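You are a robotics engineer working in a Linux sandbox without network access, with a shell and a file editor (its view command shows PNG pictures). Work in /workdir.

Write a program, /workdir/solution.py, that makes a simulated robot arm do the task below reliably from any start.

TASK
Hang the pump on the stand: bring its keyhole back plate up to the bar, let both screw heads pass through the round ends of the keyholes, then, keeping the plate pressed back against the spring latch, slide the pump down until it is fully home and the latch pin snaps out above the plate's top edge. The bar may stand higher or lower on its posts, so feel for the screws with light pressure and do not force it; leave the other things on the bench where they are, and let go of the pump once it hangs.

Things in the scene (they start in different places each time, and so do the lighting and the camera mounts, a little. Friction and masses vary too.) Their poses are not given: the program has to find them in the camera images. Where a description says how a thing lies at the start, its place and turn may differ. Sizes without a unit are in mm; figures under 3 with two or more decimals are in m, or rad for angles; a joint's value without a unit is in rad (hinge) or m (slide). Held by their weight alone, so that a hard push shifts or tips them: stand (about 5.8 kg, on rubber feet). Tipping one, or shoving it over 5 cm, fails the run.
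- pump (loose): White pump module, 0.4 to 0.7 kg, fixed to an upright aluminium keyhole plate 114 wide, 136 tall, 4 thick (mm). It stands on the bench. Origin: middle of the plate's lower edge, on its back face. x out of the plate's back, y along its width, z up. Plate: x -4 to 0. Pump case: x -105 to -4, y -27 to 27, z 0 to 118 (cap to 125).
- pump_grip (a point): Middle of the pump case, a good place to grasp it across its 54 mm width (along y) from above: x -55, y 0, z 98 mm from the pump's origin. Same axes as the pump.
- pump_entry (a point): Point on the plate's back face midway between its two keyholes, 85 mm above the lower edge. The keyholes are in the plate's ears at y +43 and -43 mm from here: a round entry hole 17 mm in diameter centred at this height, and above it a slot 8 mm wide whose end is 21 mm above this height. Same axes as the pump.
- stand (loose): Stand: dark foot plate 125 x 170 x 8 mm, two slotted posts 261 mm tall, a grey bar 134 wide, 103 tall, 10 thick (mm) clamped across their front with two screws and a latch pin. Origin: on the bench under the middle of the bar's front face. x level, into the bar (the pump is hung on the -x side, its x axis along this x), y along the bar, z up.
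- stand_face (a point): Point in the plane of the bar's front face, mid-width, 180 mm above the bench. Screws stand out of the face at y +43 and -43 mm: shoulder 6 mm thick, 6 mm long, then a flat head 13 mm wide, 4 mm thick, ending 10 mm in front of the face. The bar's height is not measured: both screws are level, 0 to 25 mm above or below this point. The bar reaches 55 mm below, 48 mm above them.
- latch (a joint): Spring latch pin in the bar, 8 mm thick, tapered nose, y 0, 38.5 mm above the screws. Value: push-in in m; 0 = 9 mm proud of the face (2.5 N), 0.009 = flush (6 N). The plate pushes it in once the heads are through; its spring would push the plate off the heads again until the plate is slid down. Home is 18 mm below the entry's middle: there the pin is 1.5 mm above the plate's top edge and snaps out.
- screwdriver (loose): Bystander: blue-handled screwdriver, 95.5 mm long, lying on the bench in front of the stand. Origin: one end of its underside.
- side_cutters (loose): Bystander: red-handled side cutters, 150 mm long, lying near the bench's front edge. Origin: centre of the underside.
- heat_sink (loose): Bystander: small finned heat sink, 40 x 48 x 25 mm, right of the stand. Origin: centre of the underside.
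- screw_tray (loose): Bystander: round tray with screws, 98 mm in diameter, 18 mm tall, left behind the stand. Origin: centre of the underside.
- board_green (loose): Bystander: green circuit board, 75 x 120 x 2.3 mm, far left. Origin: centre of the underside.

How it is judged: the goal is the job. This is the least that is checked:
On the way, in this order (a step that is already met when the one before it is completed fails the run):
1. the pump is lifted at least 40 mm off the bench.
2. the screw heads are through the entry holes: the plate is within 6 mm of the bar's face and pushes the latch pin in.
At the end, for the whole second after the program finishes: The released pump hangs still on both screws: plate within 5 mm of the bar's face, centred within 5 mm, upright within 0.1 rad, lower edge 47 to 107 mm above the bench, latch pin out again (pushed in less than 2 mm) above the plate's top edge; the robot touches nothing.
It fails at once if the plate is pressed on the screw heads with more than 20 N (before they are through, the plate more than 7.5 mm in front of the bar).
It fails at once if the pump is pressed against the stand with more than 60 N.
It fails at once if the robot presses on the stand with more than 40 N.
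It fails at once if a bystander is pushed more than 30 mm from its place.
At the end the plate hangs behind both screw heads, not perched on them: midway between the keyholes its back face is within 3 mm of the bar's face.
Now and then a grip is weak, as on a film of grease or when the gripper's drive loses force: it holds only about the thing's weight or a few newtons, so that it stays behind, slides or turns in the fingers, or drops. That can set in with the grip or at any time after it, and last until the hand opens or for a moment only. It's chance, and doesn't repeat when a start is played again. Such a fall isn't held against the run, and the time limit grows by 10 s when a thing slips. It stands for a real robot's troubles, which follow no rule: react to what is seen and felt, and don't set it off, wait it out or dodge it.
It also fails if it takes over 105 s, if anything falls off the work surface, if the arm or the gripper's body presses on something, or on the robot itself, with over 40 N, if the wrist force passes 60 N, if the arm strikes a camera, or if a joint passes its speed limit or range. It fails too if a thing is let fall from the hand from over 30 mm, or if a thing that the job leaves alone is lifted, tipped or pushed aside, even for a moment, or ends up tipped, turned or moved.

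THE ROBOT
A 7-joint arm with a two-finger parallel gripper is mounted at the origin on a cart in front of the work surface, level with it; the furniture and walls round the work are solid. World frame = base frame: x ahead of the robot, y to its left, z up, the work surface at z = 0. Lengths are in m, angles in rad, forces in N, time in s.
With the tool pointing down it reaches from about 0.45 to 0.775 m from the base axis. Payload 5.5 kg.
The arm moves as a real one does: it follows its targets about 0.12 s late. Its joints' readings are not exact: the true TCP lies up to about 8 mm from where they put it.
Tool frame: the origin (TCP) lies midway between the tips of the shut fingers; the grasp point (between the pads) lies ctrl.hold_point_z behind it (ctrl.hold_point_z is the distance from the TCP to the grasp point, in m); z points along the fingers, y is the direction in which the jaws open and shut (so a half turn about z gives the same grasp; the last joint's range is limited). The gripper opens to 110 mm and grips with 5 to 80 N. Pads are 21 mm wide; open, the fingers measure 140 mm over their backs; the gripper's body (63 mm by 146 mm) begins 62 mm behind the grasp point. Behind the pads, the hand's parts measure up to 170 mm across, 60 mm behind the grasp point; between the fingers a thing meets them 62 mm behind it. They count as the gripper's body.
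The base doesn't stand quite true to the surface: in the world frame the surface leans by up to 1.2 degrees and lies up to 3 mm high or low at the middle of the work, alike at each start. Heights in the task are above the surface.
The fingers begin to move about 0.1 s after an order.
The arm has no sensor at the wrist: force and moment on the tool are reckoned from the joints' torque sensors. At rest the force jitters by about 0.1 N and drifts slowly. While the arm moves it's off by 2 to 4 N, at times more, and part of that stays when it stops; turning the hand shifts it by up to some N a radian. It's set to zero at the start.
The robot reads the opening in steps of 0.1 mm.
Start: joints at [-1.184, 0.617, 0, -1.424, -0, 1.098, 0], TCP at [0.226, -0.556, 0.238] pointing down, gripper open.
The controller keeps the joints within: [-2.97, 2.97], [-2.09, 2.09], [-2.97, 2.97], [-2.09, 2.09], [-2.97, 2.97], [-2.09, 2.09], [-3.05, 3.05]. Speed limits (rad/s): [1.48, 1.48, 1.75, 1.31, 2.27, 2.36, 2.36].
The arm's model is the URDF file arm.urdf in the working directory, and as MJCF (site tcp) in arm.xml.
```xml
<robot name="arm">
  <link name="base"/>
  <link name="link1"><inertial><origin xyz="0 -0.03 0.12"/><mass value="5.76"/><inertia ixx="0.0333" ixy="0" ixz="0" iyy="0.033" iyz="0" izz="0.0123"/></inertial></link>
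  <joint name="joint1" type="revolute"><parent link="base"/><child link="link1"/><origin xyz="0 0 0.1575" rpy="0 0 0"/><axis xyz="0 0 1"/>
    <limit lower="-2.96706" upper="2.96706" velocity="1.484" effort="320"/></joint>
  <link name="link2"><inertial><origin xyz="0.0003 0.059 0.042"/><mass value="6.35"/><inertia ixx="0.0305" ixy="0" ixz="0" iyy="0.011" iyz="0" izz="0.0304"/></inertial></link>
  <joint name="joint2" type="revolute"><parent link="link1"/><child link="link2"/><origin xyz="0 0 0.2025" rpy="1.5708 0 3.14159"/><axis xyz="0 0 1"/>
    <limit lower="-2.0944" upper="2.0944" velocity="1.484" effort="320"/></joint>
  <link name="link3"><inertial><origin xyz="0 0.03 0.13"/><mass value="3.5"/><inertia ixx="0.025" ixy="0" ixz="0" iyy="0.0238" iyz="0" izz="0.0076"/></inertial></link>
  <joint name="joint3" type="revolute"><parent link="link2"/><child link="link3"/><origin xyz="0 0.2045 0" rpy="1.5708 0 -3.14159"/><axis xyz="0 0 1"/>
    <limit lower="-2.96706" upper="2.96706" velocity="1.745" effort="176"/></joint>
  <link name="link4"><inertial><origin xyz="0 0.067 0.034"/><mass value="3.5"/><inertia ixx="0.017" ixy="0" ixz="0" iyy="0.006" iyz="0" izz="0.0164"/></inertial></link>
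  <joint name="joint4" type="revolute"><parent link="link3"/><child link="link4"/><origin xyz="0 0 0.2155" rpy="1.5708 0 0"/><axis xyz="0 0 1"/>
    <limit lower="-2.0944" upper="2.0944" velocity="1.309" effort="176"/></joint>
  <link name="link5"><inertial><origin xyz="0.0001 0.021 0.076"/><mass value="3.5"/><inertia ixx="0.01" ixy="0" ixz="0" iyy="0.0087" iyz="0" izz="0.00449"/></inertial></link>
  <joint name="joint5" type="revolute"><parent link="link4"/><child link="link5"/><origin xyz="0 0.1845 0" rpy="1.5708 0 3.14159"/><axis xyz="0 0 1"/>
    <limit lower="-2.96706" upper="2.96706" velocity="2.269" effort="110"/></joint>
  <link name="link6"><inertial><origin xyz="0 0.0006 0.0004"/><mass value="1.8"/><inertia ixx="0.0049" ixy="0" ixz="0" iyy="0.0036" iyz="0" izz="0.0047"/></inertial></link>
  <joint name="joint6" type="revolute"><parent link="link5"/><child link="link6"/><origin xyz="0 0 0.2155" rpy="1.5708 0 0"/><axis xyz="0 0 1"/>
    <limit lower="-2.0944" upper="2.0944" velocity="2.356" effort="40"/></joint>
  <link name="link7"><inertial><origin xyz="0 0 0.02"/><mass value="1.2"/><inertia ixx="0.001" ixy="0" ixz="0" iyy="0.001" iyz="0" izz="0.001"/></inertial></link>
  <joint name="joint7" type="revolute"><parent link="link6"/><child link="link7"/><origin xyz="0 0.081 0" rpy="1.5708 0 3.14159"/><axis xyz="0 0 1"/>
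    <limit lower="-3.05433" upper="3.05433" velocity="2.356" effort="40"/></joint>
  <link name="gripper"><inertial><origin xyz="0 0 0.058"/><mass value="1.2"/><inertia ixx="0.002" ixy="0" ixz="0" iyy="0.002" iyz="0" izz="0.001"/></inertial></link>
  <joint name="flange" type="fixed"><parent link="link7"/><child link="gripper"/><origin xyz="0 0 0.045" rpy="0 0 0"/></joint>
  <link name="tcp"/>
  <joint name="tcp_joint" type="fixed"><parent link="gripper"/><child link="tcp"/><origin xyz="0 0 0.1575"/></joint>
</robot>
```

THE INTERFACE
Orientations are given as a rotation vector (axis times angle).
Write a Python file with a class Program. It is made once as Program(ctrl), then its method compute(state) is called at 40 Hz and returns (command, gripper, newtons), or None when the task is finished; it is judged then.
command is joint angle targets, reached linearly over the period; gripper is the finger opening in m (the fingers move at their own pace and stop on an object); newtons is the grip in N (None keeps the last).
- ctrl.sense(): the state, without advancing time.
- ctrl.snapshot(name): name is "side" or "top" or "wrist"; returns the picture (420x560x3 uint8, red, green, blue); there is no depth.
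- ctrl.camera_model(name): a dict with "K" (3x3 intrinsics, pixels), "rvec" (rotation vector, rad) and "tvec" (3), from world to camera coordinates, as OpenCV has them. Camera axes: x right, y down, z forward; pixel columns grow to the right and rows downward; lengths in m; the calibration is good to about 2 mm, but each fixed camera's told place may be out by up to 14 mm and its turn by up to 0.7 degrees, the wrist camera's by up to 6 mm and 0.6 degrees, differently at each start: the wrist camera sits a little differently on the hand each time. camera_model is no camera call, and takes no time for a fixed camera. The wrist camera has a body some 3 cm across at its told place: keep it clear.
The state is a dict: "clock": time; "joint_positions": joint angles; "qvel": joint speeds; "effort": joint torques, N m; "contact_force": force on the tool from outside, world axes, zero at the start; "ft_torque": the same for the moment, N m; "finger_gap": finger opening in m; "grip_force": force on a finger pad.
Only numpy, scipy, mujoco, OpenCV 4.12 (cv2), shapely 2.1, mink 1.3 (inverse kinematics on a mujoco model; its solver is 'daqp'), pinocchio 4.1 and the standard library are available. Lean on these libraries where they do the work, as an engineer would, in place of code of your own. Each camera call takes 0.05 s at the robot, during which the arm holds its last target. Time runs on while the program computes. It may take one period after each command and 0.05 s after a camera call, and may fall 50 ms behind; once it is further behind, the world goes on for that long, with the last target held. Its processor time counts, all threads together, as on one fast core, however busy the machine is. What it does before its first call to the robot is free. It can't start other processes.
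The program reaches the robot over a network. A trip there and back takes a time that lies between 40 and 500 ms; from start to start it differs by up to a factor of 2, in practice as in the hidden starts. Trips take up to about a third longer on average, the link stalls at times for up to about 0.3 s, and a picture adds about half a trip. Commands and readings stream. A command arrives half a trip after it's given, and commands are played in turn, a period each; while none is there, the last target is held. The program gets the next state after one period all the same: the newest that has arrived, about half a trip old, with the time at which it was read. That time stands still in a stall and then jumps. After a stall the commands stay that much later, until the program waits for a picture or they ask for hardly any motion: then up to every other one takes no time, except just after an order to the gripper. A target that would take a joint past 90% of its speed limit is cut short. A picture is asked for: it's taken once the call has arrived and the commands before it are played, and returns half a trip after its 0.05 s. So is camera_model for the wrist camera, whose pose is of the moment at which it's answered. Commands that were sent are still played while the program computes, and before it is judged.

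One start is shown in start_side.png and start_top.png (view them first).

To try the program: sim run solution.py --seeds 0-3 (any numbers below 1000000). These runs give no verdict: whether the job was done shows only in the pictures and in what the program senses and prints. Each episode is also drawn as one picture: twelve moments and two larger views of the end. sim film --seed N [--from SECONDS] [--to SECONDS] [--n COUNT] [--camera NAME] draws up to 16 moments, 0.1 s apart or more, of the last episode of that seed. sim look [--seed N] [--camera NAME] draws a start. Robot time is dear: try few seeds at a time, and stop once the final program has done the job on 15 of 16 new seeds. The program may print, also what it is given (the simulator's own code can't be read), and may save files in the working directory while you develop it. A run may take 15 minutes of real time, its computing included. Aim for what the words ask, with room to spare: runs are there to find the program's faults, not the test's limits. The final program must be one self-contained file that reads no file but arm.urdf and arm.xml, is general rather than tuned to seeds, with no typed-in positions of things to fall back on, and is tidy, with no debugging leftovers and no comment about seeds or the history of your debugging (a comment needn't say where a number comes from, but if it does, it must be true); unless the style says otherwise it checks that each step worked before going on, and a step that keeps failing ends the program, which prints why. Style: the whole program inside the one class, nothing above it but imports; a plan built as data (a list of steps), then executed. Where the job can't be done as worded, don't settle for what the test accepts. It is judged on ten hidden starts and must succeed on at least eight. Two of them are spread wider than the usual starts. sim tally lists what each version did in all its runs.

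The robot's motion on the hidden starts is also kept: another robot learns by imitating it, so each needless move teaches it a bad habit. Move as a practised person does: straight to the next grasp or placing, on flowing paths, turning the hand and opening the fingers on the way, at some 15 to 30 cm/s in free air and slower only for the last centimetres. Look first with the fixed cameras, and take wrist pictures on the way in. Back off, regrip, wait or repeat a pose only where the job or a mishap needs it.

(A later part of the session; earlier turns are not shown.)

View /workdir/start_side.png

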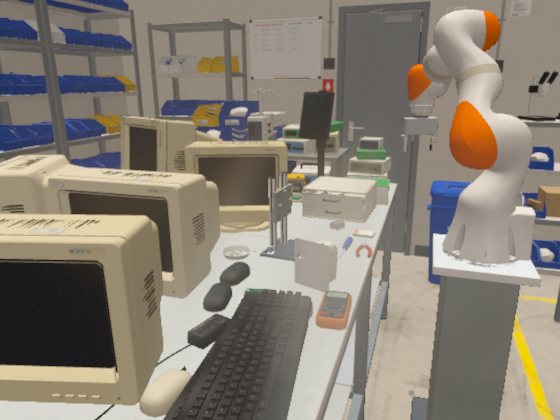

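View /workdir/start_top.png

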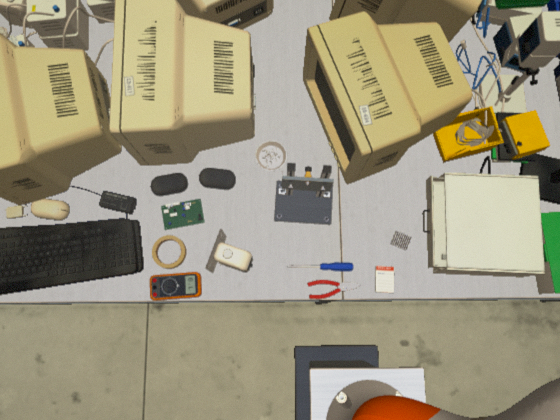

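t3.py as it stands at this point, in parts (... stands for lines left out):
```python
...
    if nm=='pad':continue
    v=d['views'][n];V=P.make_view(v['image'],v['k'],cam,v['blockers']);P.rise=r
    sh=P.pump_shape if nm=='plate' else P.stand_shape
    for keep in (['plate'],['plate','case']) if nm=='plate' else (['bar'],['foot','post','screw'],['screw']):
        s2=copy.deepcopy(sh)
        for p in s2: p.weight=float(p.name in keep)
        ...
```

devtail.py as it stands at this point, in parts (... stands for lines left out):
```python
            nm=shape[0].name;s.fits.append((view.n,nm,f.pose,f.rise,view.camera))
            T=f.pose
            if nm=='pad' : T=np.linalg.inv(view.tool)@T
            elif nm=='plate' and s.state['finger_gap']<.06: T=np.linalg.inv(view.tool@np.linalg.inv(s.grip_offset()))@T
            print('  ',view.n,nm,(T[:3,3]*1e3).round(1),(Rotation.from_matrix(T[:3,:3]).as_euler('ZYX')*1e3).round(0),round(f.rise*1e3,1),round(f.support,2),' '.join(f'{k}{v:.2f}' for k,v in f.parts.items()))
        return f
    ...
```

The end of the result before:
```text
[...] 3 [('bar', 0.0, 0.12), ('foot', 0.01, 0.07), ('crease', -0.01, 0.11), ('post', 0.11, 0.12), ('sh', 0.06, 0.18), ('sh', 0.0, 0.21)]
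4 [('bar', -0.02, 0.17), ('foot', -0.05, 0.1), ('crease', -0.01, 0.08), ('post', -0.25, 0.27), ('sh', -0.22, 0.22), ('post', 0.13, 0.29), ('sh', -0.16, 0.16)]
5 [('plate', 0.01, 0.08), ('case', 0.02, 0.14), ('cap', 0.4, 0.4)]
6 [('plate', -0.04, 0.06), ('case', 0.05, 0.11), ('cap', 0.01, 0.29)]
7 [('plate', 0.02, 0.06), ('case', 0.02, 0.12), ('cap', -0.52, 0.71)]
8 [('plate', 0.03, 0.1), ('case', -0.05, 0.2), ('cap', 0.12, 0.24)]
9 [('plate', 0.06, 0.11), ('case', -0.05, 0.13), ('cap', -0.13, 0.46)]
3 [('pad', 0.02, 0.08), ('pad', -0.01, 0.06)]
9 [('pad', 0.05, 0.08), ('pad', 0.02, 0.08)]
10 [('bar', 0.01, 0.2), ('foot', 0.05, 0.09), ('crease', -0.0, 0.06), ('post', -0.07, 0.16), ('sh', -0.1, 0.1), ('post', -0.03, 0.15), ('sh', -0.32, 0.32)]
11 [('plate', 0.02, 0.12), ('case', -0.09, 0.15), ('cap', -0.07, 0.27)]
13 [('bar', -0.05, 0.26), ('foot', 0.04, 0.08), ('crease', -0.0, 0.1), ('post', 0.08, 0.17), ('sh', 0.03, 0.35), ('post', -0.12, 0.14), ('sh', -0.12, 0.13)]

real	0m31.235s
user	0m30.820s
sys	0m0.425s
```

```bash
cd /workdir; export OMP_NUM_THREADS=1; python - <<'E'
s=open('solution.py').read()
s=s.replace('''(-55, 48), 1.2), 0)''','''(-54.5, 48), 2.0), -1)''').replace("(47.8, 47.8)), 0, 0.5)","(47.2, 47.2)), 0, 0.1)").replace("(-71.4, 53.6), (-85, 85), (0, 8)","(-70.2, 55), (-85, 85), (0, 7)").replace("(10.3, 30.3)","(10, 30)").replace("5.8, 5.8","5.5, 5.5")
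s=s.replace('''part("screw", rings(0, (43 * side, 0), (-6, 6.3), (-8.5, 6.3), (-10, 5)), 1, 0.2),''','''part("head", rings(0, (43 * side, 0), (-6, 6.3), (-9, 6.3), (-10, 5)), 1, 0.05),
                part("shoulder", rings(0, (43 * side, 0), (0, 3), (-6, 3)), 1, 0.5),''')
open('solution.py','w').write(s)
s=open('t3.py').read()
s=s.replace("d=load(0)\n","""d=load(0)
for k,(n,nm,T,r,cam) in enumerate(d['fits']):
    if nm=='bar':
        v=d['views'][n];V=P.make_view(v['image'],v['k'],cam,v['blockers']);P.rise=r
        if n>3: V.blockers+=P.boxes(P.pump_shape,v['tool']@np.linalg.inv(d['views'][4]['tool'])@d['fits'][4][2])
        f=P.fit(V,P.stand_shape,T,.005,.01,.003);print(n,'new',((np.linalg.inv(T)@f.pose)[:3,3]*1e3).round(2),f.rise,f.parts);d['fits'][k]=(n,nm,f.pose,f.rise,cam)
""").replace("['foot','post','screw'],['screw']","['foot','post','shoulder'],['shoulder']")
open('t3.py','w').write(s)
E
python t3.py
```

View /workdir/v.png

```text
1 new [-0.46  0.2   1.39] 0.19774760238271172 {'bar': np.float64(0.7350993377483444), 'crease': np.float64(0.9565217391304348), 'pin': np.float64(0.75), 'foot': np.float64(0.9782608695652174), 'head': np.float64(0.6666666666666666), 'shoulder': np.float64(1.0), 'post': np.float64(0.8723404255319149)}
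4 new [-0.48 -0.01  1.41] 0.19757799510860605 {'bar': np.float64(0.725925925925926), 'crease': np.float64(0.9603174603174603), 'pin': np.float64(0.5862068965517241), 'foot': np.float64(0.925), 'head': np.float64(0.391304347826087), 'shoulder': np.float64(0.7), 'post': np.float64(0.9375)}
5 new [-0.15  0.02  0.73] 0.1974295188237517 {'bar': np.float64(0.5962732919254659), 'crease': np.float64(1.0), 'pin': np.float64(0.0), 'foot': np.float64(1.0), 'head': np.float64(0.16666666666666666), 'post': np.float64(0.8207547169811321), 'shoulder': np.float64(1.0)}
6 new [-0.41  0.05  1.17] 0.19761118149062123 {'bar': np.float64(0.5722222222222222), 'crease': np.float64(0.9793103448275862), 'pin': np.float64(0.40540540540540543), 'foot': np.float64(0.9666666666666667), 'head': np.float64(0.07407407407407407), 'shoulder': np.float64(0.5), 'post': np.float64(0.6708860759493671)}
1 ['bar'] [-0.12 -0.02  0.29] [-0.  -1.   0.4]
1 ['foot', 'post', 'shoulder'] [ 0.1  -0.   -0.14] [-0.   0.6 -0.5]
1 ['shoulder'] [-0.17 -0.04  0.45] [-0.  -0.   0.3]
2 ['plate'] [ 0.03  0.02 -0.02] [-0.1 -0.2 -0.2]
2 ['plate', 'case'] [ 0.03 -0.05 -0.32] [-0.1  0.   0.2]
3 ['plate'] [-0.01  0.01 -0.19] [-0.1  0.3 -0.2]
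3 ['plate', 'case'] [-0.04 -0.08 -0.15] [0.1 0.4 0.1]
4 ['plate'] [-0.03  0.   -0.2 ] [-0.1  0.4 -0.1]
4 ['plate', 'case'] [-0.09 -0.04 -0.18] [0.  0.8 0.1]
4 ['bar'] [-0.02  0.04  0.02] [ 0.1 -0.7  0.1]
4 ['foot', 'post', 'shoulder'] [ 0.23  0.01 -0.53] [ 0.   1.6 -1.3]
4 ['shoulder'] [-0.11  0.01  0.49] [-0.   0.  -0.8]
5 ['plate'] [-0.06 -0.07 -0.04] [0.  0.5 0.2]
5 ['plate', 'case'] [-0.05  0.04 -0.12] [-0.2  0.5 -0.2]
5 ['bar'] [-0.12 -0.04  0.68] [ 0.  -0.3  2.3]
5 ['foot', 'post', 'shoulder'] [ 0.1   0.   -0.06] [-0.2 -0.6 -1.4]
5 ['shoulder'] [ 0.   -0.09  0.08] [-0.  -0.   0.3]
6 ['plate'] [ 0.01 -0.58  2.23] [-0.  -2.   3.2]
6 ['plate', 'case'] [0.02 0.08 0.17] [ 0.  -0.5 -0.2]
6 ['bar'] [ 0.13  0.4  -0.36] [-0.7 -1.5 -0.2]
6 ['foot', 'post', 'shoulder'] [ 0.09 -0.01 -0.04] [-0.3 -0.4 -1.7]
6 ['shoulder'] [-0.   -0.06  0.17] [ 0.   0.  -0.9]
```

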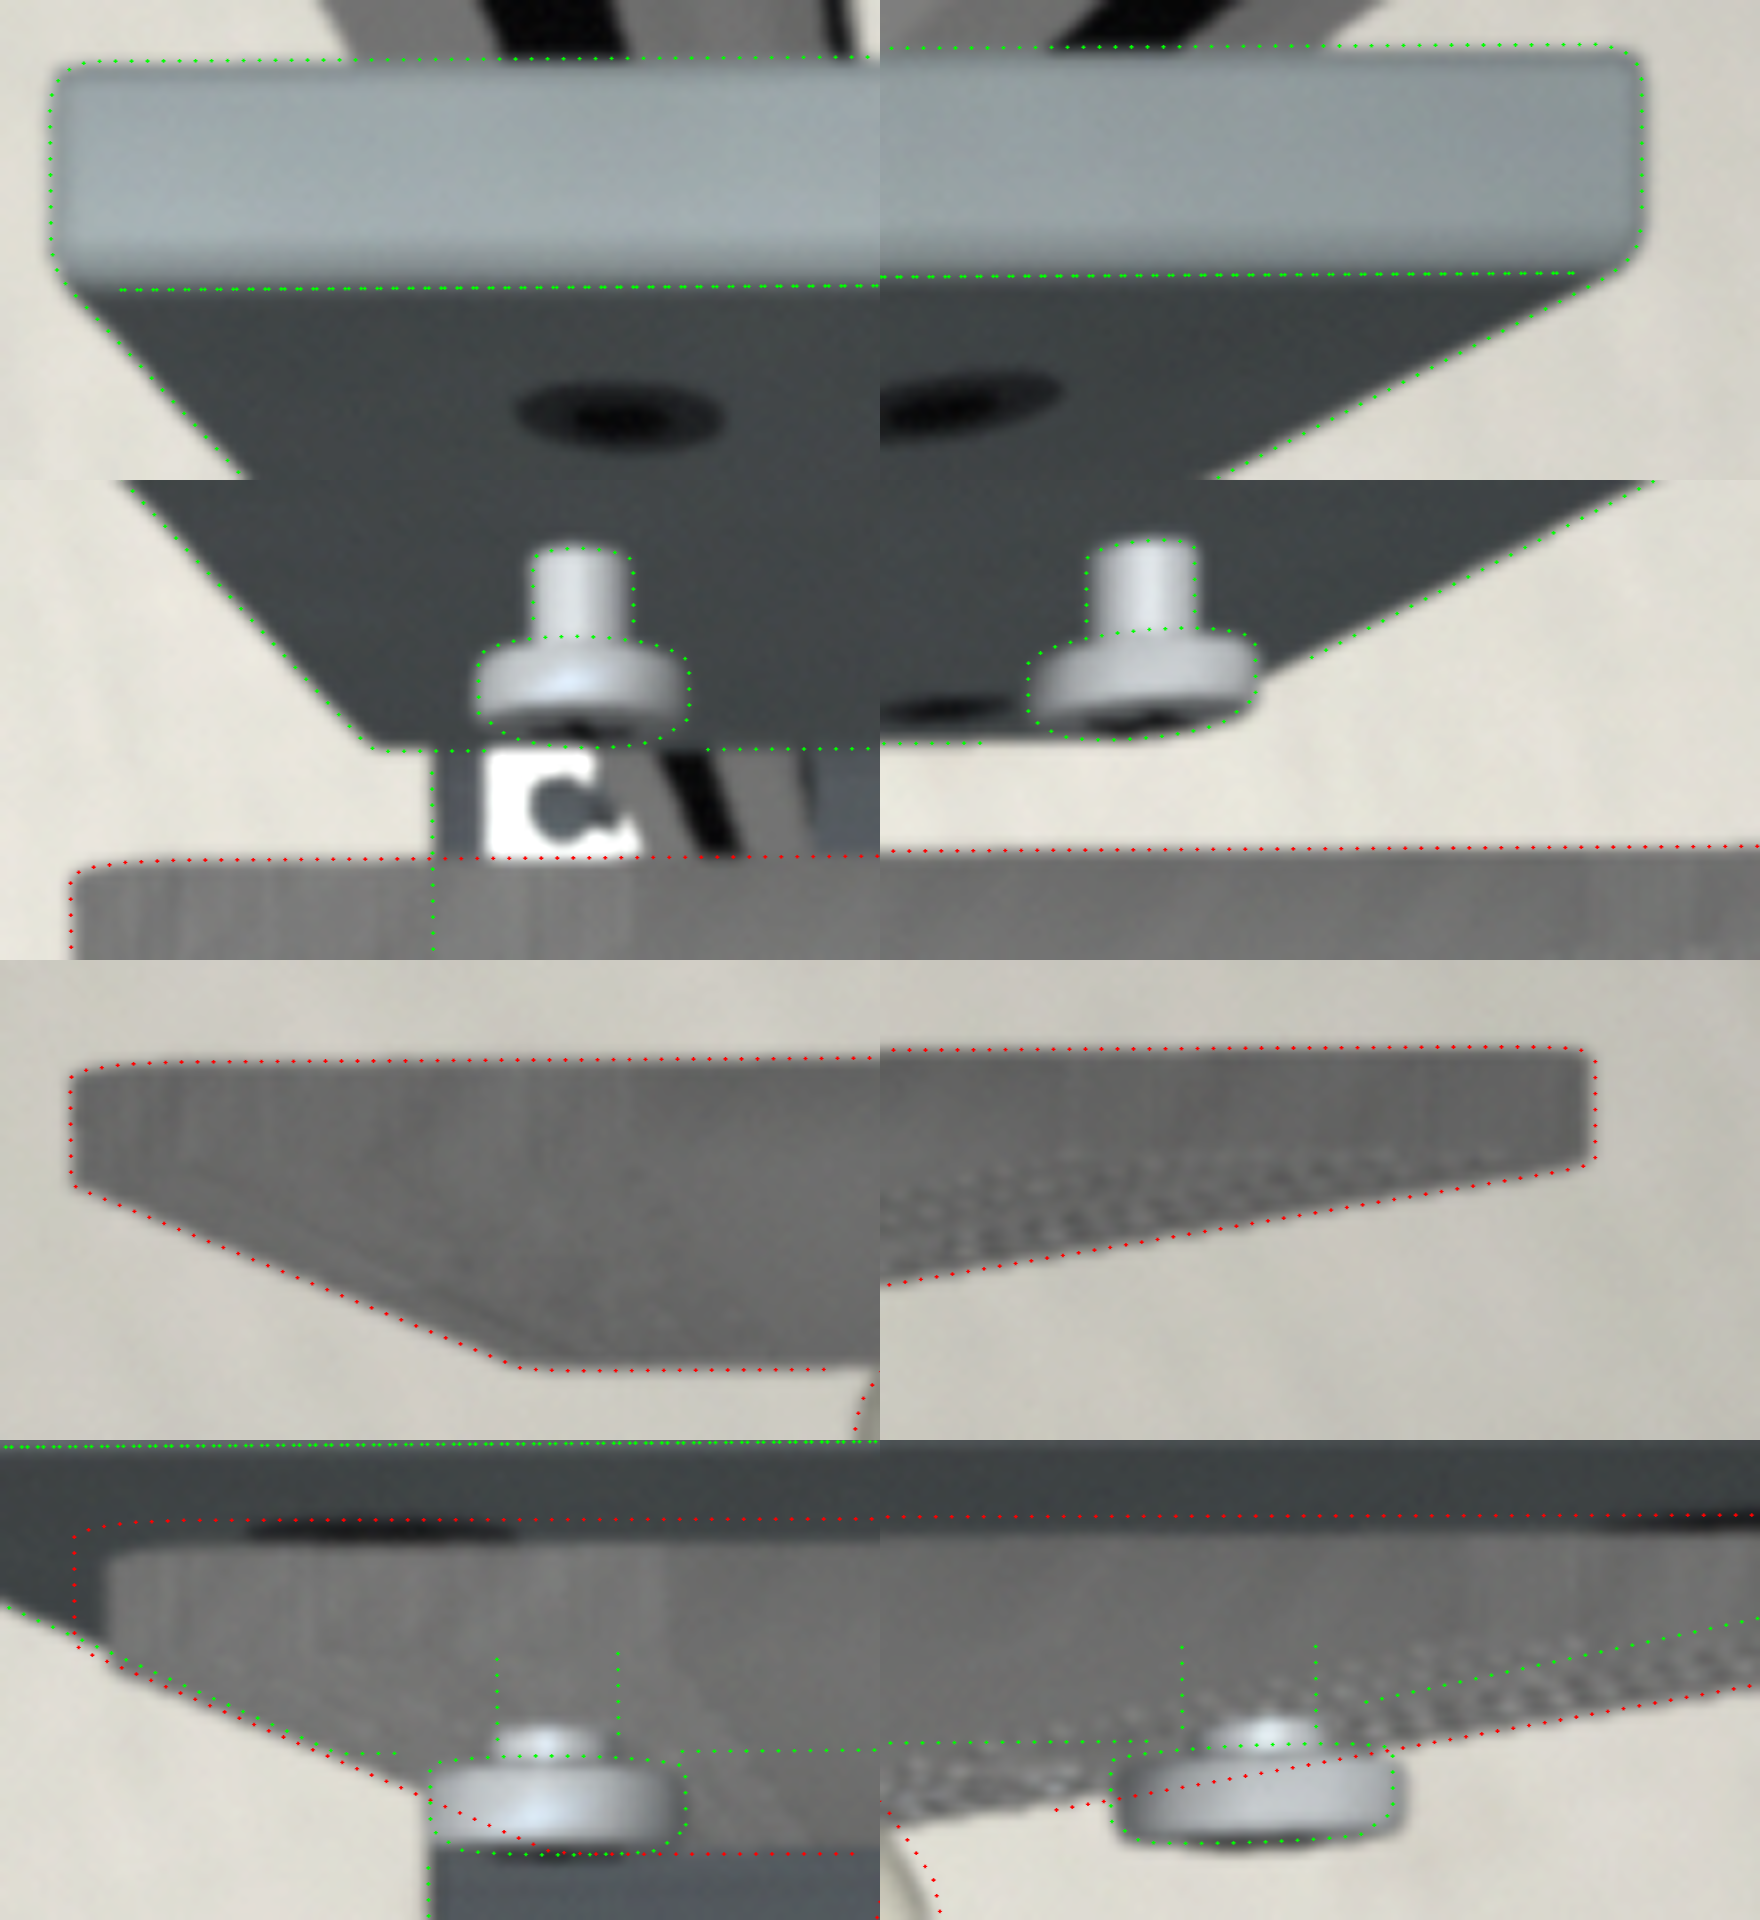

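```bash
cd /workdir; export OMP_NUM_THREADS=1; cp solution.py v0.py; python - <<'E'
s=open('solution.py').read()
a=s.index("    PERIOD = 0.025");b=s.index("    @staticmethod\n    def shift(")
s=s[:a]+'''    PERIOD = 0.025
    JOINT_SPEED = 0.7 * np.array([1.48, 1.48, 1.75, 1.31, 2.27, 2.36, 2.36])
    AIR_SPEED = 0.28
    GRIP_FORCE = 70.0
    READY_GAP = 0.085
    CASE_WIDTH = 0.054
    GRIP_POINT = (-0.055, 0.0, 0.098)
    ENTRY_HEIGHT = 0.085
    HOME_DROP = 0.018
    MID_RISE = 0.180
    TILT = 0.27                         # the hand leans back: its camera sees the bar and clears the posts
    STANDOFF = (-0.028, 0.0, 0.012)     # entry point in the bar frame, with plate and screws both in view
    PROBES = [(0, 0), (0, 0.0025), (0, -0.0025), (0.0025, 0), (-0.0025, 0), (0, 0.005), (0, -0.005)]
    MAX_SLIDE = 80                      # pixels

    def __init__(self, ctrl):
        self.ctrl = ctrl
        cv2.setNumThreads(1)
        self.build_arm()
        self.build_shapes()
        self.state = ctrl.sense()
        self.q = np.array(self.state["joint_positions"])
        self.gap = 0.11
        self.forces = deque([np.zeros(3)], maxlen=3)
        self.free_force = np.zeros(3)   # the force reading while nothing is touched
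        self.mount = self.wrist_k = None
        self.bar = self.pump = None     # world poses
        self.held = None                # the pump's pose in the tool frame
        self.aim = None                 # where the entry point is sent, in the bar frame
        self.rise = self.MID_RISE       # the screws' height above the bench
        self.tilt = self.TILT
        self.misses = 0
        self.plan = [
            # name, action, next step, tries
            ("survey", self.survey, "view stand", 2),
            ("view stand", self.view_stand, "view pump", 2),
            ("view pump", self.view_pump, "grasp", 3),
            ("grasp", self.grasp, "carry", 3),
            ("carry", self.carry, "align", 4),
            ("align", self.align, "enter", 4),
            ("enter", self.enter, "slide home", len(self.PROBES)),
            ("slide home", self.slide_home, "release", 3),
            ("release", self.release, None, 3),
            # reached only after a setback
            ("inspect", self.inspect, "release", 9),
            ("back off", self.back_off, "align", 3),
            ("regrip", self.regrip, "slide home", 2),
            ("set down", self.set_down, "view pump", 3),
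            ("find pump", self.find_pump, "view pump", 2),
        ]
        self.commands = self.execute()

    def compute(self, state):
        self.state = state
        self.forces.append(np.array(state["contact_force"]))
        return next(self.commands, None)

    def execute(self):
        steps = {name: rest for name, *rest in self.plan}
        name, failures = self.plan[0][0], Counter()
        while name:
            action, following, tries = steps[name]
            try:
                yield from action()
            except self.Setback as setback:
                failures[name] += 1
                following = setback.resume if failures[name] < tries else None
                print(f"{name}: {setback}; " + (f"next: {following}" if following else "giving up"))
            name = following

    # ------------------------------------------------------------------ steps

    def survey(self):
        """Find the stand and the pump with the top camera."""
        wrist = self.ctrl.camera_model("wrist")
        self.wrist_k = np.array(wrist["K"])
        self.mount = np.linalg.inv(self.tool_pose(self.q)) @ self.camera_pose(wrist)
        top = self.ctrl.camera_model("top")
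        view = self.make_view(self.ctrl.snapshot("top"), np.array(top["K"]), self.camera_pose(top))
        stand = self.scan(view, self.stand_shape, np.linspace(-0.7, 0.7, 8), self.rise)[0]
        pump = max(self.scan(view, self.pump_shape, np.arange(30) * np.pi / 15, 0.0),
                   key=lambda found: sum(found.parts.values()))
        yield self.command()
        if stand.support < 0.35 or pump.support < 0.45:
            raise self.Setback("the top camera does not show both stand and pump", "survey")
        self.bar, self.pump = stand.pose, pump.pose

    def view_stand(self):
        """Measure the wrist camera's mount and the stand, on the way to the pump."""
        yield from self.travel([self.bar @ self.shift(-0.05, 0.0, 0.04) @ self.grip_offset(self.reachable_tilt())])
        view = yield from self.wrist_view()
        blockers, view.blockers = view.blockers, []
        pads = self.locate(view, self.pad_shape, [view.tool], 24, 0.004, 0.005)
        if pads.support > 0.6:
            self.mount = np.linalg.inv(pads.pose) @ view.camera
        view.camera, view.blockers = view.tool @ self.mount, blockers
        guesses = [self.turned(self.shift(0, 0, up) @ self.bar, yaw)
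                   for yaw in (-0.06, -0.03, 0.0, 0.03, 0.06) for up in (-0.024, -0.012, 0.0, 0.012, 0.024)]
        _, guess = self.best_slide(view, self.stand_shape, guesses, 64)
        found = max((self.fit(view, self.stand_shape, guess, 0.02, 0.03, 0.02, rise=self.MID_RISE + up)
                     for up in (-0.017, 0.0, 0.017)), key=lambda found: found.support)
        if found.support < 0.55:
            raise self.Setback("the wrist camera does not show the stand", "view stand")
        foot = self.foot()
        self.bar, self.rise = found.pose, found.rise
        self.pump = self.foot() @ np.linalg.inv(foot) @ self.pump   # the top camera's error is shared

    def view_pump(self):
        """Come in above the pump and measure it."""
        self.tilt = self.reachable_tilt(self.pump)
        hover = self.shift(0, 0, 0.085) @ self.pump @ self.grip_offset(self.tilt)
        self.gap = self.READY_GAP
        yield from self.travel([self.raised(hover, self.tool_pose(self.q)[2, 3]), hover])
        view = yield from self.wrist_view()
        guesses = [self.turned(self.pump, yaw) for yaw in np.linspace(-0.15, 0.15, 7)]
        found = self.locate(view, self.pump_shape, guesses, 56, 0.01, 0.01)
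        if found.support < 0.6:
            raise self.Setback("the pump is not where it was expected", "find pump")
        self.pump = found.pose

    def grasp(self):
        goal = self.pump @ self.grip_offset(self.tilt)
        yield from self.travel([self.shift(0, 0, 0.05) @ goal, goal], 0.16)
        yield from self.close_hand()
        self.held = np.linalg.inv(self.grip_offset(self.tilt))

    def carry(self):
        """Lift the pump, turn it beside the stand and bring it in front of the screws."""
        if (yield from self.travel(self.route() + [self.presenting(self.STANDOFF)], 0.24, self.slipping)):
            yield from self.check_hold("the pump is slipping out")
            raise self.Setback("the pump is slipping out", "set down")

    def align(self):
        """Measure plate and screws in one picture, so that the errors of arm and camera cancel."""
        view = yield from self.wrist_view()
        yield from self.check_hold("the pump has dropped")
        expected = view.tool @ self.held
        pump = self.locate_held(view)
        moved = np.linalg.inv(expected @ self.shift(*self.GRIP_POINT)) @ pump.pose @ self.shift(*self.GRIP_POINT)
        if pump.support > 0.45:
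            self.held = np.linalg.inv(view.tool) @ pump.pose
        if (pump.support <= 0.45 or np.linalg.norm(moved[:3, 3]) > 0.004
                or Rotation.from_matrix(moved[:3, :3]).magnitude() > 0.05):
            raise self.Setback("the pump has moved in the fingers", "set down")
        view.blockers += self.boxes(self.pump_shape, pump.pose)
        stand = self.locate(view, self.stand_shape, [self.bar], 24, 0.003, 0.005, 0.001)
        if stand.support < 0.45:
            raise self.Setback("the bar is not clearly seen", "back off")
        self.bar, self.rise = stand.pose, stand.rise

    def enter(self):
        """Feel for the screws, pass over their heads and press the plate on the bar."""
        y, z = self.PROBES[self.misses % len(self.PROBES)]
        self.aim = np.array([-0.0135, y, z])
        self.free_force = self.force()
        yield from self.travel([self.presenting((-0.022, y, z)), self.presenting(self.aim)], 0.04, rest=False)
        if (yield from self.press(0, -0.006, lead=0.0016, limit=6.0, free_until=-0.0115)):
            self.misses += 1
            raise self.Setback("the plate meets the screw heads", "back off")
        early = yield from self.press(0, -0.001, lead=0.003, limit=8.0)
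        if early or not (yield from self.press(0, 0.003, lead=0.0014, limit=7.5)):
            self.misses += early
            raise self.Setback("the bar is not felt where it was seen", "inspect")

    def slide_home(self):
        """Slide the pump down, still pressed against the latch, until the screws stop it."""
        home = self.PROBES[self.misses % len(self.PROBES)][1] - self.HOME_DROP
        jammed = ((yield from self.press(2, home + 0.011, lead=0.0018, limit=12.0))
                  or (yield from self.press(2, home + 0.002, lead=0.003, limit=12.0)))
        if jammed or not (yield from self.press(2, home - 0.004, lead=0.0007, limit=7.0)):
            raise self.Setback("the slots' ends are not felt where they should be", "inspect")

    def release(self):
        """Let go, draw back and look whether the pump hangs latched."""
        yield from self.open_hand()
        yield from self.travel([self.tool_pose(self.q) @ self.shift(0, 0, -0.06)], 0.16)
        view = yield from self.wrist_view()
        where = self.locate_on_bar(view)
        if where is None:
            self.pump = self.foot() @ self.shift(-0.02, 0, 0)
            raise self.Setback("the pump is not on the bar", "find pump")
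        if not self.latched(view, where):
            raise self.Setback("the latch has not snapped out", "regrip")
        print("the pump hangs on both screws, latched")

    # ------------------------------------------------------------------ recovery steps

    def inspect(self):
        """See how far the pump has got on the screws."""
        view = yield from self.wrist_view()
        where = self.locate_on_bar(view)
        if where is None or where[0] < -0.003 or where[2] > -0.005:
            yield from self.check_hold("the pump has dropped")
            raise self.Setback("the pump is not hooked on", "back off")
        if not self.latched(view, where):
            raise self.Setback("the pump is hooked on but not home", "regrip")

    def back_off(self):
        """Take the plate off the heads the way it went on."""
        yield from self.press(2, max(self.aim[2], 0.0), lead=0.002, limit=15.0)
        if (yield from self.press(0, min(self.aim[0], -0.013), lead=0.002, limit=12.0)):
            raise self.Setback("the plate is caught on the screws", "inspect")
        yield from self.travel([self.presenting((-0.024, 0, 0)), self.presenting(self.STANDOFF)], 0.05)

    def regrip(self):
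        """Take a fresh hold of the pump where it hangs on the screws."""
        yield from self.open_hand()
        yield from self.travel([self.pump @ self.grip_offset(self.tilt)], 0.08)
        yield from self.close_hand()
        self.held = np.linalg.inv(self.grip_offset(self.tilt))
        self.aim = self.entry(self.q)
        self.free_force = self.force()

    def set_down(self):
        """Stand the pump where it was picked up, and let go of it."""
        place = self.pump @ np.linalg.inv(self.held)
        way = self.route()[::-1] if np.linalg.norm(self.entry(self.q)[1]) < 0.02 else [self.shift(0, 0, 0.06) @ place]
        yield from self.travel(way + [self.shift(0, 0, 0.02) @ place], 0.16, self.empty)
        yield from self.hold(0.5)
        yield from self.check_hold("the pump has dropped")
        self.aim, self.free_force = self.entry(self.q), self.force()
        yield from self.press(2, self.aim[2] - 0.026, lead=0.002, limit=3.0)
        yield from self.open_hand()

    def find_pump(self):
        """Rise, and look round the place where the pump was lost."""
        yield from self.open_hand()
        lookout = self.shift(0, 0, 0.2) @ self.pump @ self.grip_offset(self.TILT / 2)
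        yield from self.travel([self.raised(self.tool_pose(self.q), lookout[2, 3]), lookout], 0.2)
        view = yield from self.wrist_view()
        middle = self.pump @ self.shift(-0.055, 0, 0)
        matches = [self.slide(view, self.pump_shape, self.turned(middle, yaw) @ self.shift(0.055, 0, 0), self.MAX_SLIDE)
                   for yaw in np.arange(48) * np.pi / 24]
        matches.sort(key=lambda match: -match[0])
        found = max((self.locate(view, self.pump_shape, [pose], 12, 0.01, 0.08) for _, pose in matches[:6]),
                    key=lambda found: found.support)
        if found.support < 0.6:
            raise self.Setback("no upright pump is in sight", "find pump")
        self.pump = found.pose

    # ------------------------------------------------------------------ hand

    def close_hand(self):
        self.gap = 0.0
        firm = yield from self.hold(1.5, lambda: self.state["grip_force"] > 0.6 * self.GRIP_FORCE)
        if not firm or abs(self.state["finger_gap"] - self.CASE_WIDTH) > 0.004:
            yield from self.open_hand()
            raise self.Setback("the fingers have no firm hold of the case", "view pump")

    def open_hand(self):
        self.gap = self.READY_GAP
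        if not (yield from self.hold(2.5, lambda: self.state["finger_gap"] > self.CASE_WIDTH + 0.008)):
            raise self.Setback("the fingers do not open")

    def slipping(self):
        return self.state["finger_gap"] < self.CASE_WIDTH - 0.005

    def empty(self):
        return self.state["finger_gap"] < 0.015

    def check_hold(self, why):
        """Go on if something is between the fingers; otherwise note where the pump was lost."""
        if not self.slipping():
            return
        pose = np.linalg.inv(self.foot()) @ self.tool_pose(self.last_held_at) @ self.held
        if (yield from self.hold(0.5, self.empty)):
            if pose[2, 3] < 0.06:
                raise self.Setback("the pump stayed behind", "view pump")
            self.pump = self.foot() @ self.shift(*pose[:2, 3], 0, (0, 0, np.arctan2(pose[1, 0], pose[0, 0])))
            raise self.Setback(why, "find pump")

    # ------------------------------------------------------------------ task geometry

    def foot(self):
        return self.bar @ self.shift(0, 0, -self.rise)

    def grip_offset(self, tilt):
        """The tool's pose in the pump's frame, with the wrist camera on the plate's side."""
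        return self.shift(*self.GRIP_POINT, (0.0, np.pi - tilt, 0.0)) @ self.shift(0, 0, self.ctrl.hold_point_z)

    def presenting(self, point):
        """The tool pose that puts the held pump's entry point at a point of the bar frame."""
        return self.bar @ self.shift(*point) @ self.shift(0, 0, -self.ENTRY_HEIGHT) @ np.linalg.inv(self.held)

    def entry(self, q):
        """The held pump's entry point in the bar frame, at joint angles q."""
        return (np.linalg.inv(self.bar) @ self.tool_pose(q) @ self.held @ (0, 0, self.ENTRY_HEIGHT, 1))[:3]

    def route(self):
        """Corners of the way from the pump's place on the bench to the front of the bar."""
        start = self.pump @ np.linalg.inv(self.held)
        x, y, _ = self.apply(np.linalg.inv(self.bar) @ self.pump, np.array(self.GRIP_POINT))
        if abs(y) < 0.1:
            back = min(0.0, -0.09 - x) * self.bar[:3, 0]
            return [self.shift(0, 0, 0.012) @ start, self.shift(*back + (0, 0, 0.025)) @ start,
                    self.presenting((-0.04, 0, 0))]
        return [self.shift(0, 0, 0.11) @ start, self.presenting((-0.06, 0.75 * y, 0.012)),
                self.presenting((-0.045, 0.2 * y, 0.012))]

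    def reachable_tilt(self, *pump_poses):
        """The largest lean of the hand that leaves the elbow room in front of the bar and at the given poses."""
        pump_poses += (self.bar @ self.shift(-0.03, 0, -self.ENTRY_HEIGHT),)
        for tilt in np.linspace(self.TILT, 0.12, 6):
            if all(self.posture_for(self.coordinates(pose @ self.grip_offset(tilt)))[3] > -2.05 for pose in pump_poses):
                break
        return tilt

    def raised(self, pose, height):
        return self.shift(0, 0, max(0.0, height - pose[2, 3])) @ pose

'''+s[b:]
s=s.replace("from collections import deque","from collections import Counter, deque")
s=s.replace('''        self.forces.append(np.array(state["contact_force"]))
''','''        self.forces.append(np.array(state["contact_force"]))
        if not self.slipping():
            self.last_held_at = np.array(state["joint_positions"])
''').replace("        self.misses = 0\n","        self.last_held_at = self.q\n        self.misses = 0\n")
a=s.index("    def coordinates(");b=s.index("    def hold(")
s=s[:a]+'''    @staticmethod
    def coordinates(pose, heading_near=None):
        """Position, heading, lean and roll of a tool pose.

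        The heading is unwrapped towards the one given, or else so that the last joint can reach it.
        """
        heading, lean, roll = Rotation.from_matrix(pose[:3, :3] * (-1, 1, -1)).as_euler("ZYX")
        near = np.arctan2(pose[1, 3], pose[0, 3]) if heading_near is None else heading_near
        return np.r_[pose[:3, 3], near + (heading - near + np.pi) % (2 * np.pi) - np.pi, lean, roll]

    def pose_at(self, coordinates):
        pose = self.shift(*coordinates[:3])
        pose[:3, :3] = Rotation.from_euler("ZYX", coordinates[3:]).as_matrix() * (-1, 1, -1)
        return pose

    def posture_for(self, coordinates):
        bearing = np.arctan2(coordinates[1], coordinates[0])
        seed = np.array([bearing, 0.7, 0.0, -1.6, 0.0, 0.9, np.clip(bearing - coordinates[3], -3.0, 3.0)])
        return self.solve(self.pose_at(coordinates), seed, 0.0, 20)

    def travel(self, poses, speed=AIR_SPEED, until=None, rest=True):
        """Move along a smooth curve to the last pose, rounding off the corners at the others.

        Returns True if `until` cut the move short.
        """
        corners = [self.coordinates(self.tool_pose(self.q), self.q[0] - self.q[6])]
        for pose in poses:
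            corner = self.coordinates(pose, corners[-1][3])
            corners.append(corner if abs(corner[3] - corners[-1][3]) < 0.2 else self.coordinates(pose))
        degree = min(2, len(poses))
        knots = np.pad(np.linspace(0, 1, len(corners) - degree + 1), degree, mode="edge")
        path = BSpline(knots, np.array(corners), degree)(np.linspace(0, 1, 25))
        turn = np.cumsum(np.abs(np.diff(path[:, 3])))
        swivel = (self.posture_for(path[-1])[2] - self.q[2]) / turn[-1] if turn[-1] > 0.3 else 0.0
        joints = [self.q]
        for point, elbow in zip(path[1:], self.q[2] + swivel * turn):
            joints.append(self.solve(self.pose_at(point), joints[-1], elbow))
        spans = np.maximum(np.linalg.norm(np.diff(path[:, :3], axis=0), axis=1) / speed,
                           (np.abs(np.diff(joints, axis=0)) / self.JOINT_SPEED).max(axis=1))
        times = np.r_[0.0, np.cumsum(spans + 1e-4)]
        steady = np.pad(np.r_[np.arange(0, times[-1], self.PERIOD), times[-1]], 12, mode="edge")
        ramped = gaussian_filter1d(steady, 4.0, mode="nearest", radius=9)
        targets = gaussian_filter1d(CubicSpline(times, joints)(ramped), 1.5, axis=0, mode="nearest", radius=3)
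        for index in range(2, len(targets) - (0 if rest else 8)):
            self.q = targets[index]
            yield self.command()
            if until and until():
                for ahead in (0.9, 1.7, 2.4, 3.0, 3.5, 3.8, 4.0):
                    self.q = np.array([np.interp(index + ahead, np.arange(len(targets)), joint) for joint in targets.T])
                    yield self.command()
                return True
        return False

    def press(self, axis, goal, lead, limit, free_until=None):
        """Move the entry point along an axis of the bar frame; return True if `limit` newtons resist.

        The target never runs more than `lead` ahead of the place the arm last reported, which
        bounds the force however late the readings come. Short of `free_until`, where nothing
        can be touched yet, the force reading's offset is tracked.
        """
        sign = np.sign(goal - self.aim[axis])
        for _ in range(round(12.0 / self.PERIOD)):
            left = sign * (goal - self.aim[axis])
            if left < 1e-6:
                return False
            reported = self.entry(self.state["joint_positions"])[axis]
            resistance = sign * (self.free_force - self.force()) @ self.bar[:3, axis]
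            if resistance > limit:
                return True
            if free_until is not None and reported < free_until:
                self.free_force = self.free_force + 0.2 * (self.force() - self.free_force)
            room = lead - sign * (self.aim[axis] - reported)
            self.aim[axis] += sign * np.clip(0.3 * room, 0.0, min(left, 0.015 * self.PERIOD))
            self.q = self.solve(self.presenting(self.aim), self.q, self.q[2])
            yield self.command()
        return True

    def force(self):
        return np.mean(self.forces, axis=0)

'''+s[b:]
a=s.index("    def top_view(");b=s.index("    def wrist_view(");s=s[:a]+s[b:]
s=s.replace('''        self.white_spots =''','''        self.hung_shape = [SimpleNamespace(**{**vars(each), "contrast": 0}) for each in self.pump_shape]
        self.white_spots =''')
s=s.replace("rise_doubt=1e-5, reaches=(7, 5, 3, 2, 1.5)):","rise_doubt=1e-5, rise=None, reaches=(7, 5, 3, 2, 1.5)):").replace("pose, rise, moved = pose.copy(), self.rise, np.zeros(7)","rise, moved = rise or self.rise, np.zeros(7)")
a=s.index("    def locate(")
s=s[:a]+'''    def best_slide(self, view, shape, guesses, reach, spacing=8):
        return max((self.slide(view, shape, guess, reach, spacing) for guess in guesses), key=lambda match: match[0])

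    def locate(self, view, shape, guesses, reach, *doubts):
        """Fit a shape, starting from the guess that matches best within `reach` pixels."""
        return self.fit(view, shape, self.best_slide(view, shape, guesses, reach)[1], *doubts)

    def scan(self, view, shape, yaws, height):
        """Search the arm's whole reach in the top picture for an upright thing; return the best matches first."""
        places = [self.shift(0.6 * np.cos(bearing), 0.6 * np.sin(bearing), height)
                  for bearing in np.linspace(-0.9, 0.9, 7)]
        matches = [self.slide(view, shape, self.turned(place, yaw), 56, 6) for place in places for yaw in yaws]
        rivals = []
        for _, pose in sorted(matches, key=lambda match: -match[0]):
            if len(rivals) < 10 and sum(np.linalg.norm(pose[:2, 3] - other[:2, 3]) < 0.06 for other in rivals) < 2:
                rivals.append(pose)
        matches = [self.best_slide(view, shape, [self.turned(pose, yaw) for yaw in (-0.08, 0.0, 0.08)], 8, 3)
                   for pose in rivals]
        return [self.fit(view, shape, pose, (0.01, 0.01, 0.002), 0.002, reaches=(3, 2, 1.5))
                for _, pose in sorted(matches, key=lambda match: -match[0])]

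    def locate_held(self, view):
        """Fit the pump in the fingers, allowing for a slide or a turn between the pads."""
        pose = view.tool @ self.held
        found = self.locate(view, self.hung_shape, [pose], 8, 0.002, 0.01)
        if found.support > 0.7:
            return found
        grip = self.shift(*self.GRIP_POINT)
        guesses = [pose @ grip @ self.shift(0, 0, -down, (0, pitch, 0)) @ np.linalg.inv(grip)
                   for down in np.arange(0, 0.03, 0.005) for pitch in np.linspace(-0.4, 0.4, 11)]
        matches = sorted((self.slide(view, self.hung_shape, guess, 32) for guess in guesses), key=lambda match: -match[0])
        return max([found] + [self.fit(view, self.hung_shape, guess, 0.005, 0.05) for _, guess in matches[:4]],
                   key=lambda found: found.support)

    def locate_on_bar(self, view):
        """The entry point in the bar frame if the plate is seen upright at the bar, else None."""
        stand = self.locate(view, [part for part in self.stand_shape if part.name in ("bar", "crease", "post")],
                            [self.bar], 12, 0.002, 0.002)
        guesses = [stand.pose @ self.shift(-0.001, 0, -self.ENTRY_HEIGHT - drop) for drop in np.linspace(0, self.HOME_DROP, 7)]
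        found = self.locate(view, self.hung_shape, guesses, 12, 0.002, 0.01)
        where = self.apply(np.linalg.inv(stand.pose) @ found.pose, np.array([0, 0, self.ENTRY_HEIGHT]))
        if found.support < 0.4 or abs(where[1]) > 0.005:
            return None
        self.bar, self.pump = stand.pose, found.pose
        return where

    def latched(self, view, where):
        """Whether the plate is home and the bright pin stands out over its top edge."""
        spots = np.array([[(x, y, 0.0425) for x in (-0.002, -0.003, -0.004)] for y in (0.0, -0.014, 0.014)])
        pixels = self.project(view, self.apply(self.bar, spots.reshape(-1, 3)))[0].astype(np.float32)
        pin, left, right = cv2.remap(view.grey, pixels.reshape(3, 3, 2), None, cv2.INTER_LINEAR).mean(axis=1)
        self.dbg = where, pin, left, right
        return where[0] > -0.004 and where[2] < 0.004 - self.HOME_DROP and pin > 1.15 * min(left, right)
'''
open('solution.py','w').write(s)
s=open('devtail.py').read()
s=s.replace("s.grip_offset()","s.grip_offset(s.tilt)").replace("    def compute(","""    def latched(s,v,w):
        r=super().latched(v,w);print('   latched',r,(w*1e3).round(1),s.dbg[1:]);return r
    def press(s,axis,goal,**k):
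        r=yield from super().press(axis,goal,**k)
        if r: print('   felt',axis,'aim',(s.aim*1e3).round(1),'at',(s.entry(s.state['joint_positions'])*1e3).round(1),((s.force()-s.free_force)@s.bar[:3,:3]).round(1))
        return r
    def compute(""")
open('devtail.py','w').write(s)
E
cat > geo.py <<'E'
# offline kinematic check of the free-air paths: clearance to the stand, joint speeds, IK error
from show import *
from scipy.spatial.transform import Rotation as Ro
import itertools,time
rng=np.random.default_rng(int(sys.argv[1]))
def pts(lo,hi,n=7): return np.array(list(itertools.product(*[np.linspace(a,b,n) for a,b in zip(lo,hi)])))
hand=np.vstack([pts((-.032,-.085,-.16),(.032,.085,-.072)),pts((-.011,-.06,-.07),(.011,.06,0)),pts((-.091,.0,-.158),(-.049,.043,-.116),3)])
pump=np.vstack([pts((-.004,-.057,0),(0,.057,.136),9),pts((-.105,-.027,0),(0,.027,.125))])
def dist(X,rise):
    d=9
    for lo,hi in [((0,-.067,-.055),(.01,.067,.048)),((-.01,-.05,-.007),(0,.05,.043)),((.01,-.055,-rise),(.03,.055,.261-rise)),((-.07,-.085,-rise),(.055,.085,.008-rise))]:
        d=min(d,np.linalg.norm(np.maximum(0,np.maximum(lo-X,X-hi)),axis=1).min())
    return d
R=[]
for n in range(60):
    P.q=np.array([-1.184,.617,0,-1.424,0,1.098,0]);P.rise=rng.uniform(.155,.205);P.state=dict(finger_gap=.054)
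    P.bar=P.shift(rng.uniform(.51,.68),rng.uniform(-.05,.25),P.rise,(0,0,rng.uniform(-.4,.4)))
    while 1:
        g=np.array([rng.uniform(.41,.61),rng.uniform(.2,.47),0]);l=P.apply(np.linalg.inv(P.bar),g)
        if l[1]>.17 and .5<np.hypot(*g[:2])<.74:break
    yaw=rng.uniform(-np.pi,np.pi) if n%3 else np.arctan2(g[1],g[0])+np.pi+rng.uniform(-.15,.15)
    P.pump=P.shift(*g,(0,0,yaw))@P.shift(.055,0,0);out=[]
    def run(poses,sp=.28,carry=False):
        Q=np.array([P.q]+[c[0] for c in P.travel(poses,sp)]);T=[P.tool_pose(q) for q in Q];iB=np.linalg.inv(P.bar)
        c=min(dist(P.apply(iB@t,np.vstack([hand,P.apply(P.held,pump)]) if carry else hand),P.rise) for t in T[::2])
        e=np.linalg.inv(poses[-1])@T[-1]
        out.append([len(Q)/40,c*1e3,(abs(np.diff(Q,axis=0))*40/P.JOINT_SPEED*.7).max(),abs(np.diff(Q,2,axis=0)).max()*1600,np.linalg.norm(e[:3,3])*1e3,Ro.from_matrix(e[:3,:3]).magnitude()*1e3])
    run([P.bar@P.shift(-.05,0,.04)@P.grip_offset(P.reachable_tilt())])
    P.tilt=P.reachable_tilt(P.pump);goal=P.pump@P.grip_offset(P.tilt);h=P.shift(0,0,.085)@goal
    run([P.raised(h,P.tool_pose(P.q)[2,3]),h]);run([P.shift(0,0,.05)@goal,goal],.16);q3=P.q[2]
    P.held=np.linalg.inv(P.grip_offset(P.tilt));run(P.route()+[P.presenting(P.STANDOFF)],.24,True)
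    run([P.presenting((-.0135,0,0))],.04);run([P.presenting((0,0,-.018))],.04)
    o=np.array(out);R.append(o)
    if o[:4,1].min()<14 or o[2:,4].max()>.3 or o[:,3].max()>12: print(n,P.bar[:3,3].round(2),l.round(2),round(yaw,1),P.tilt.round(2),round(q3,2),'clr',o[:,1].round(),'acc',o[:,3].round(),'err',o[:,4].round(1),o[:,5].round())
np.set_printoptions(suppress=True,precision=2);R=np.array(R);print(R.min(0),R.max(0),sep='\n')
E
python geo.py 0
```

```text
1 [0.6  0.23 0.19] [-0.14  0.24 -0.19] -2.9 0.27 0.0 clr [117.  86. 112.  18.  45.  32.] acc [ 3.  6.  1. 16.  0.  0.] err [0. 0. 0. 0. 0. 0.] [0. 0. 0. 0. 0. 0.]
3 [0.59 0.22 0.17] [-0.06  0.18 -0.17] 3.7 0.27 0.16 clr [108.  39.  35.  18.  45.  29.] acc [ 3.  9.  1. 23.  0.  0.] err [0. 0. 0. 0. 0. 0.] [0. 0. 0. 0. 0. 0.]
6 [0.52 0.07 0.17] [-0.16  0.26 -0.17] 3.8 0.12 0.12 clr [ 99.  76. 153.  18.  32.  14.] acc [ 3.  9.  1. 14.  0.  0.] err [0. 0. 0. 0. 0. 0.] [0. 0. 0. 0. 0. 0.]
7 [0.54 0.23 0.19] [-0.01  0.22 -0.19] 2.9 0.27 0.0 clr [116.  48.  63.  18.  45.  32.] acc [ 3.  6.  1. 15.  0.  0.] err [0. 0. 0. 0. 0. 0.] [0. 0. 0. 0. 0. 0.]
11 [0.64 0.1  0.16] [-0.09  0.38 -0.16] -2.7 0.27 0.0 clr [104.  64. 231.  18.  37.  15.] acc [ 3.  6.  1. 12.  0.  0.] err [0. 0. 0. 0. 0. 0.] [0. 0. 0. 0. 0. 0.]
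12 [0.58 0.24 0.17] [-0.08  0.21 -0.17] 3.7 0.27 0.0 clr [109.  55.  80.  18.  45.  31.] acc [ 3.  9.  1. 19.  0.  0.] err [0. 0. 0. 0. 0. 0.] [0. 0. 0. 0. 0. 0.]
18 [0.64 0.24 0.16] [-0.12  0.18 -0.16] 3.7 0.27 0.03 clr [104.  61.  68.  18.  36.  14.] acc [ 3. 10.  1. 20.  0.  0.] err [0. 0. 0. 0. 0. 0.] [0. 0. 0. 0. 0. 0.]
21 [0.68 0.18 0.17] [-0.19  0.25 -0.17] 3.7 0.27 0.03 clr [108.  87. 161.  18.  45.  30.] acc [ 3.  9.  1. 16.  0.  0.] err [0. 0. 0. 0. 0. 0.] [0. 0. 0. 0. 0. 0.]
23 [0.65 0.24 0.19] [-0.09  0.25 -0.19] 3.0 0.27 0.0 clr [117.  75. 101.  18.  45.  32.] acc [ 3.  6.  1. 14.  0.  0.] err [0. 0. 0. 0. 0. 0.] [0. 0. 0. 0. 0. 0.]
26 [0.67 0.16 0.16] [-0.02  0.22 -0.16] -2.9 0.27 0.0 clr [105.  33.  64.  18.  41.  20.] acc [ 3.  9.  1. 20.  0.  0.] err [0. 0. 0. 0. 0. 0.] [0. 0. 0. 0. 0. 0.]
27 [0.61 0.2  0.19] [-0.11  0.21 -0.19] 3.8 0.27 0.23 clr [117.  75.  96.  18.  45.  32.] acc [ 3.  8.  1. 20.  0.  0.] err [0. 0. 0. 0. 0. 0.] [0. 0. 0. 0. 0. 0.]
37 [0.63 0.22 0.19] [-0.13  0.22 -0.19] -2.6 0.27 0.0 clr [118.  83.  98.  18.  45.  32.] acc [ 3.  7.  1. 20.  0.  0.] err [0. 0. 0. 0. 0. 0.] [0. 0. 0. 0. 0. 0.]
44 [0.54 0.16 0.17] [ 0.04  0.18 -0.17] 2.7 0.21 0.0 clr [107.  21.  25.  18.  42.  22.] acc [ 3.  7.  1. 19.  0.  0.] err [0. 0. 0. 0. 0. 0.] [0. 0. 0. 0. 0. 0.]
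48 [0.62 0.12 0.19] [-0.11  0.23 -0.19] 3.7 0.27 0.18 clr [115.  74. 115.  18.  45.  32.] acc [ 3.  8.  1. 18.  0.  0.] err [0. 0. 0. 0. 0. 0.] [0. 0. 0. 0. 0. 0.]
49 [0.6  0.13 0.17] [-0.1   0.23 -0.17] 3.1 0.27 0.0 clr [108.  63.  79.  18.  45.  29.] acc [ 3.  7.  1. 17.  0.  0.] err [0. 0. 0. 0. 0. 0.] [0. 0. 0. 0. 0. 0.]
50 [ 0.65 -0.03  0.18] [ 0.04  0.3  -0.18] -3.1 0.27 0.0 clr [110.  40. 147.  18.  45.  32.] acc [ 2.  6.  1. 14.  0.  0.] err [0. 0. 0. 0. 0. 0.] [0. 0. 0. 0. 0. 0.]
55 [0.6  0.13 0.17] [-0.13  0.17 -0.17] 1.4 0.27 0.0 clr [108.  72.  66.  18.  45.  29.] acc [ 3.  6.  1. 17.  0.  0.] err [0. 0. 0. 0. 0. 0.] [0. 0. 0. 0. 0. 0.]
56 [0.66 0.08 0.18] [-0.14  0.18 -0.18] 2.3 0.27 0.0 clr [113.  83. 105.  18.  45.  32.] acc [ 3.  6.  1. 18.  0.  0.] err [0. 0. 0. 0. 0. 0.] [0. 0. 0. 0. 0. 0.]
57 [0.62 0.12 0.17] [-0.18  0.24 -0.17] 3.7 0.27 0.07 clr [107.  83. 150.  18.  45.  27.] acc [ 3.  8.  1. 18.  0.  0.] err [0. 0. 0. 0. 0. 0.] [0. 0. 0. 0. 0. 0.]
[[ 2.6  91.84  0.4   2.24  0.    0.  ]
 [ 1.5  21.22  0.31  1.89  0.    0.  ]
 [ 1.15 25.16  0.11  0.96  0.    0.  ]
 [ 1.77 18.    0.38  2.48  0.    0.  ]
 [ 1.07 30.23  0.05  0.28  0.    0.  ]
 [ 1.18 12.23  0.05  0.29  0.    0.  ]]
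[[  3.65 118.1    0.57   3.37   0.     0.  ]
 [  2.88 116.77   0.7   10.     0.     0.  ]
 [  1.15 342.88   0.21   1.31   0.     0.  ]
 [  3.67  18.     0.73  22.66   0.     0.  ]
 [  1.07  46.08   0.07   0.41   0.     0.  ]
 [  1.18  32.24   0.07   0.4    0.     0.  ]]
```

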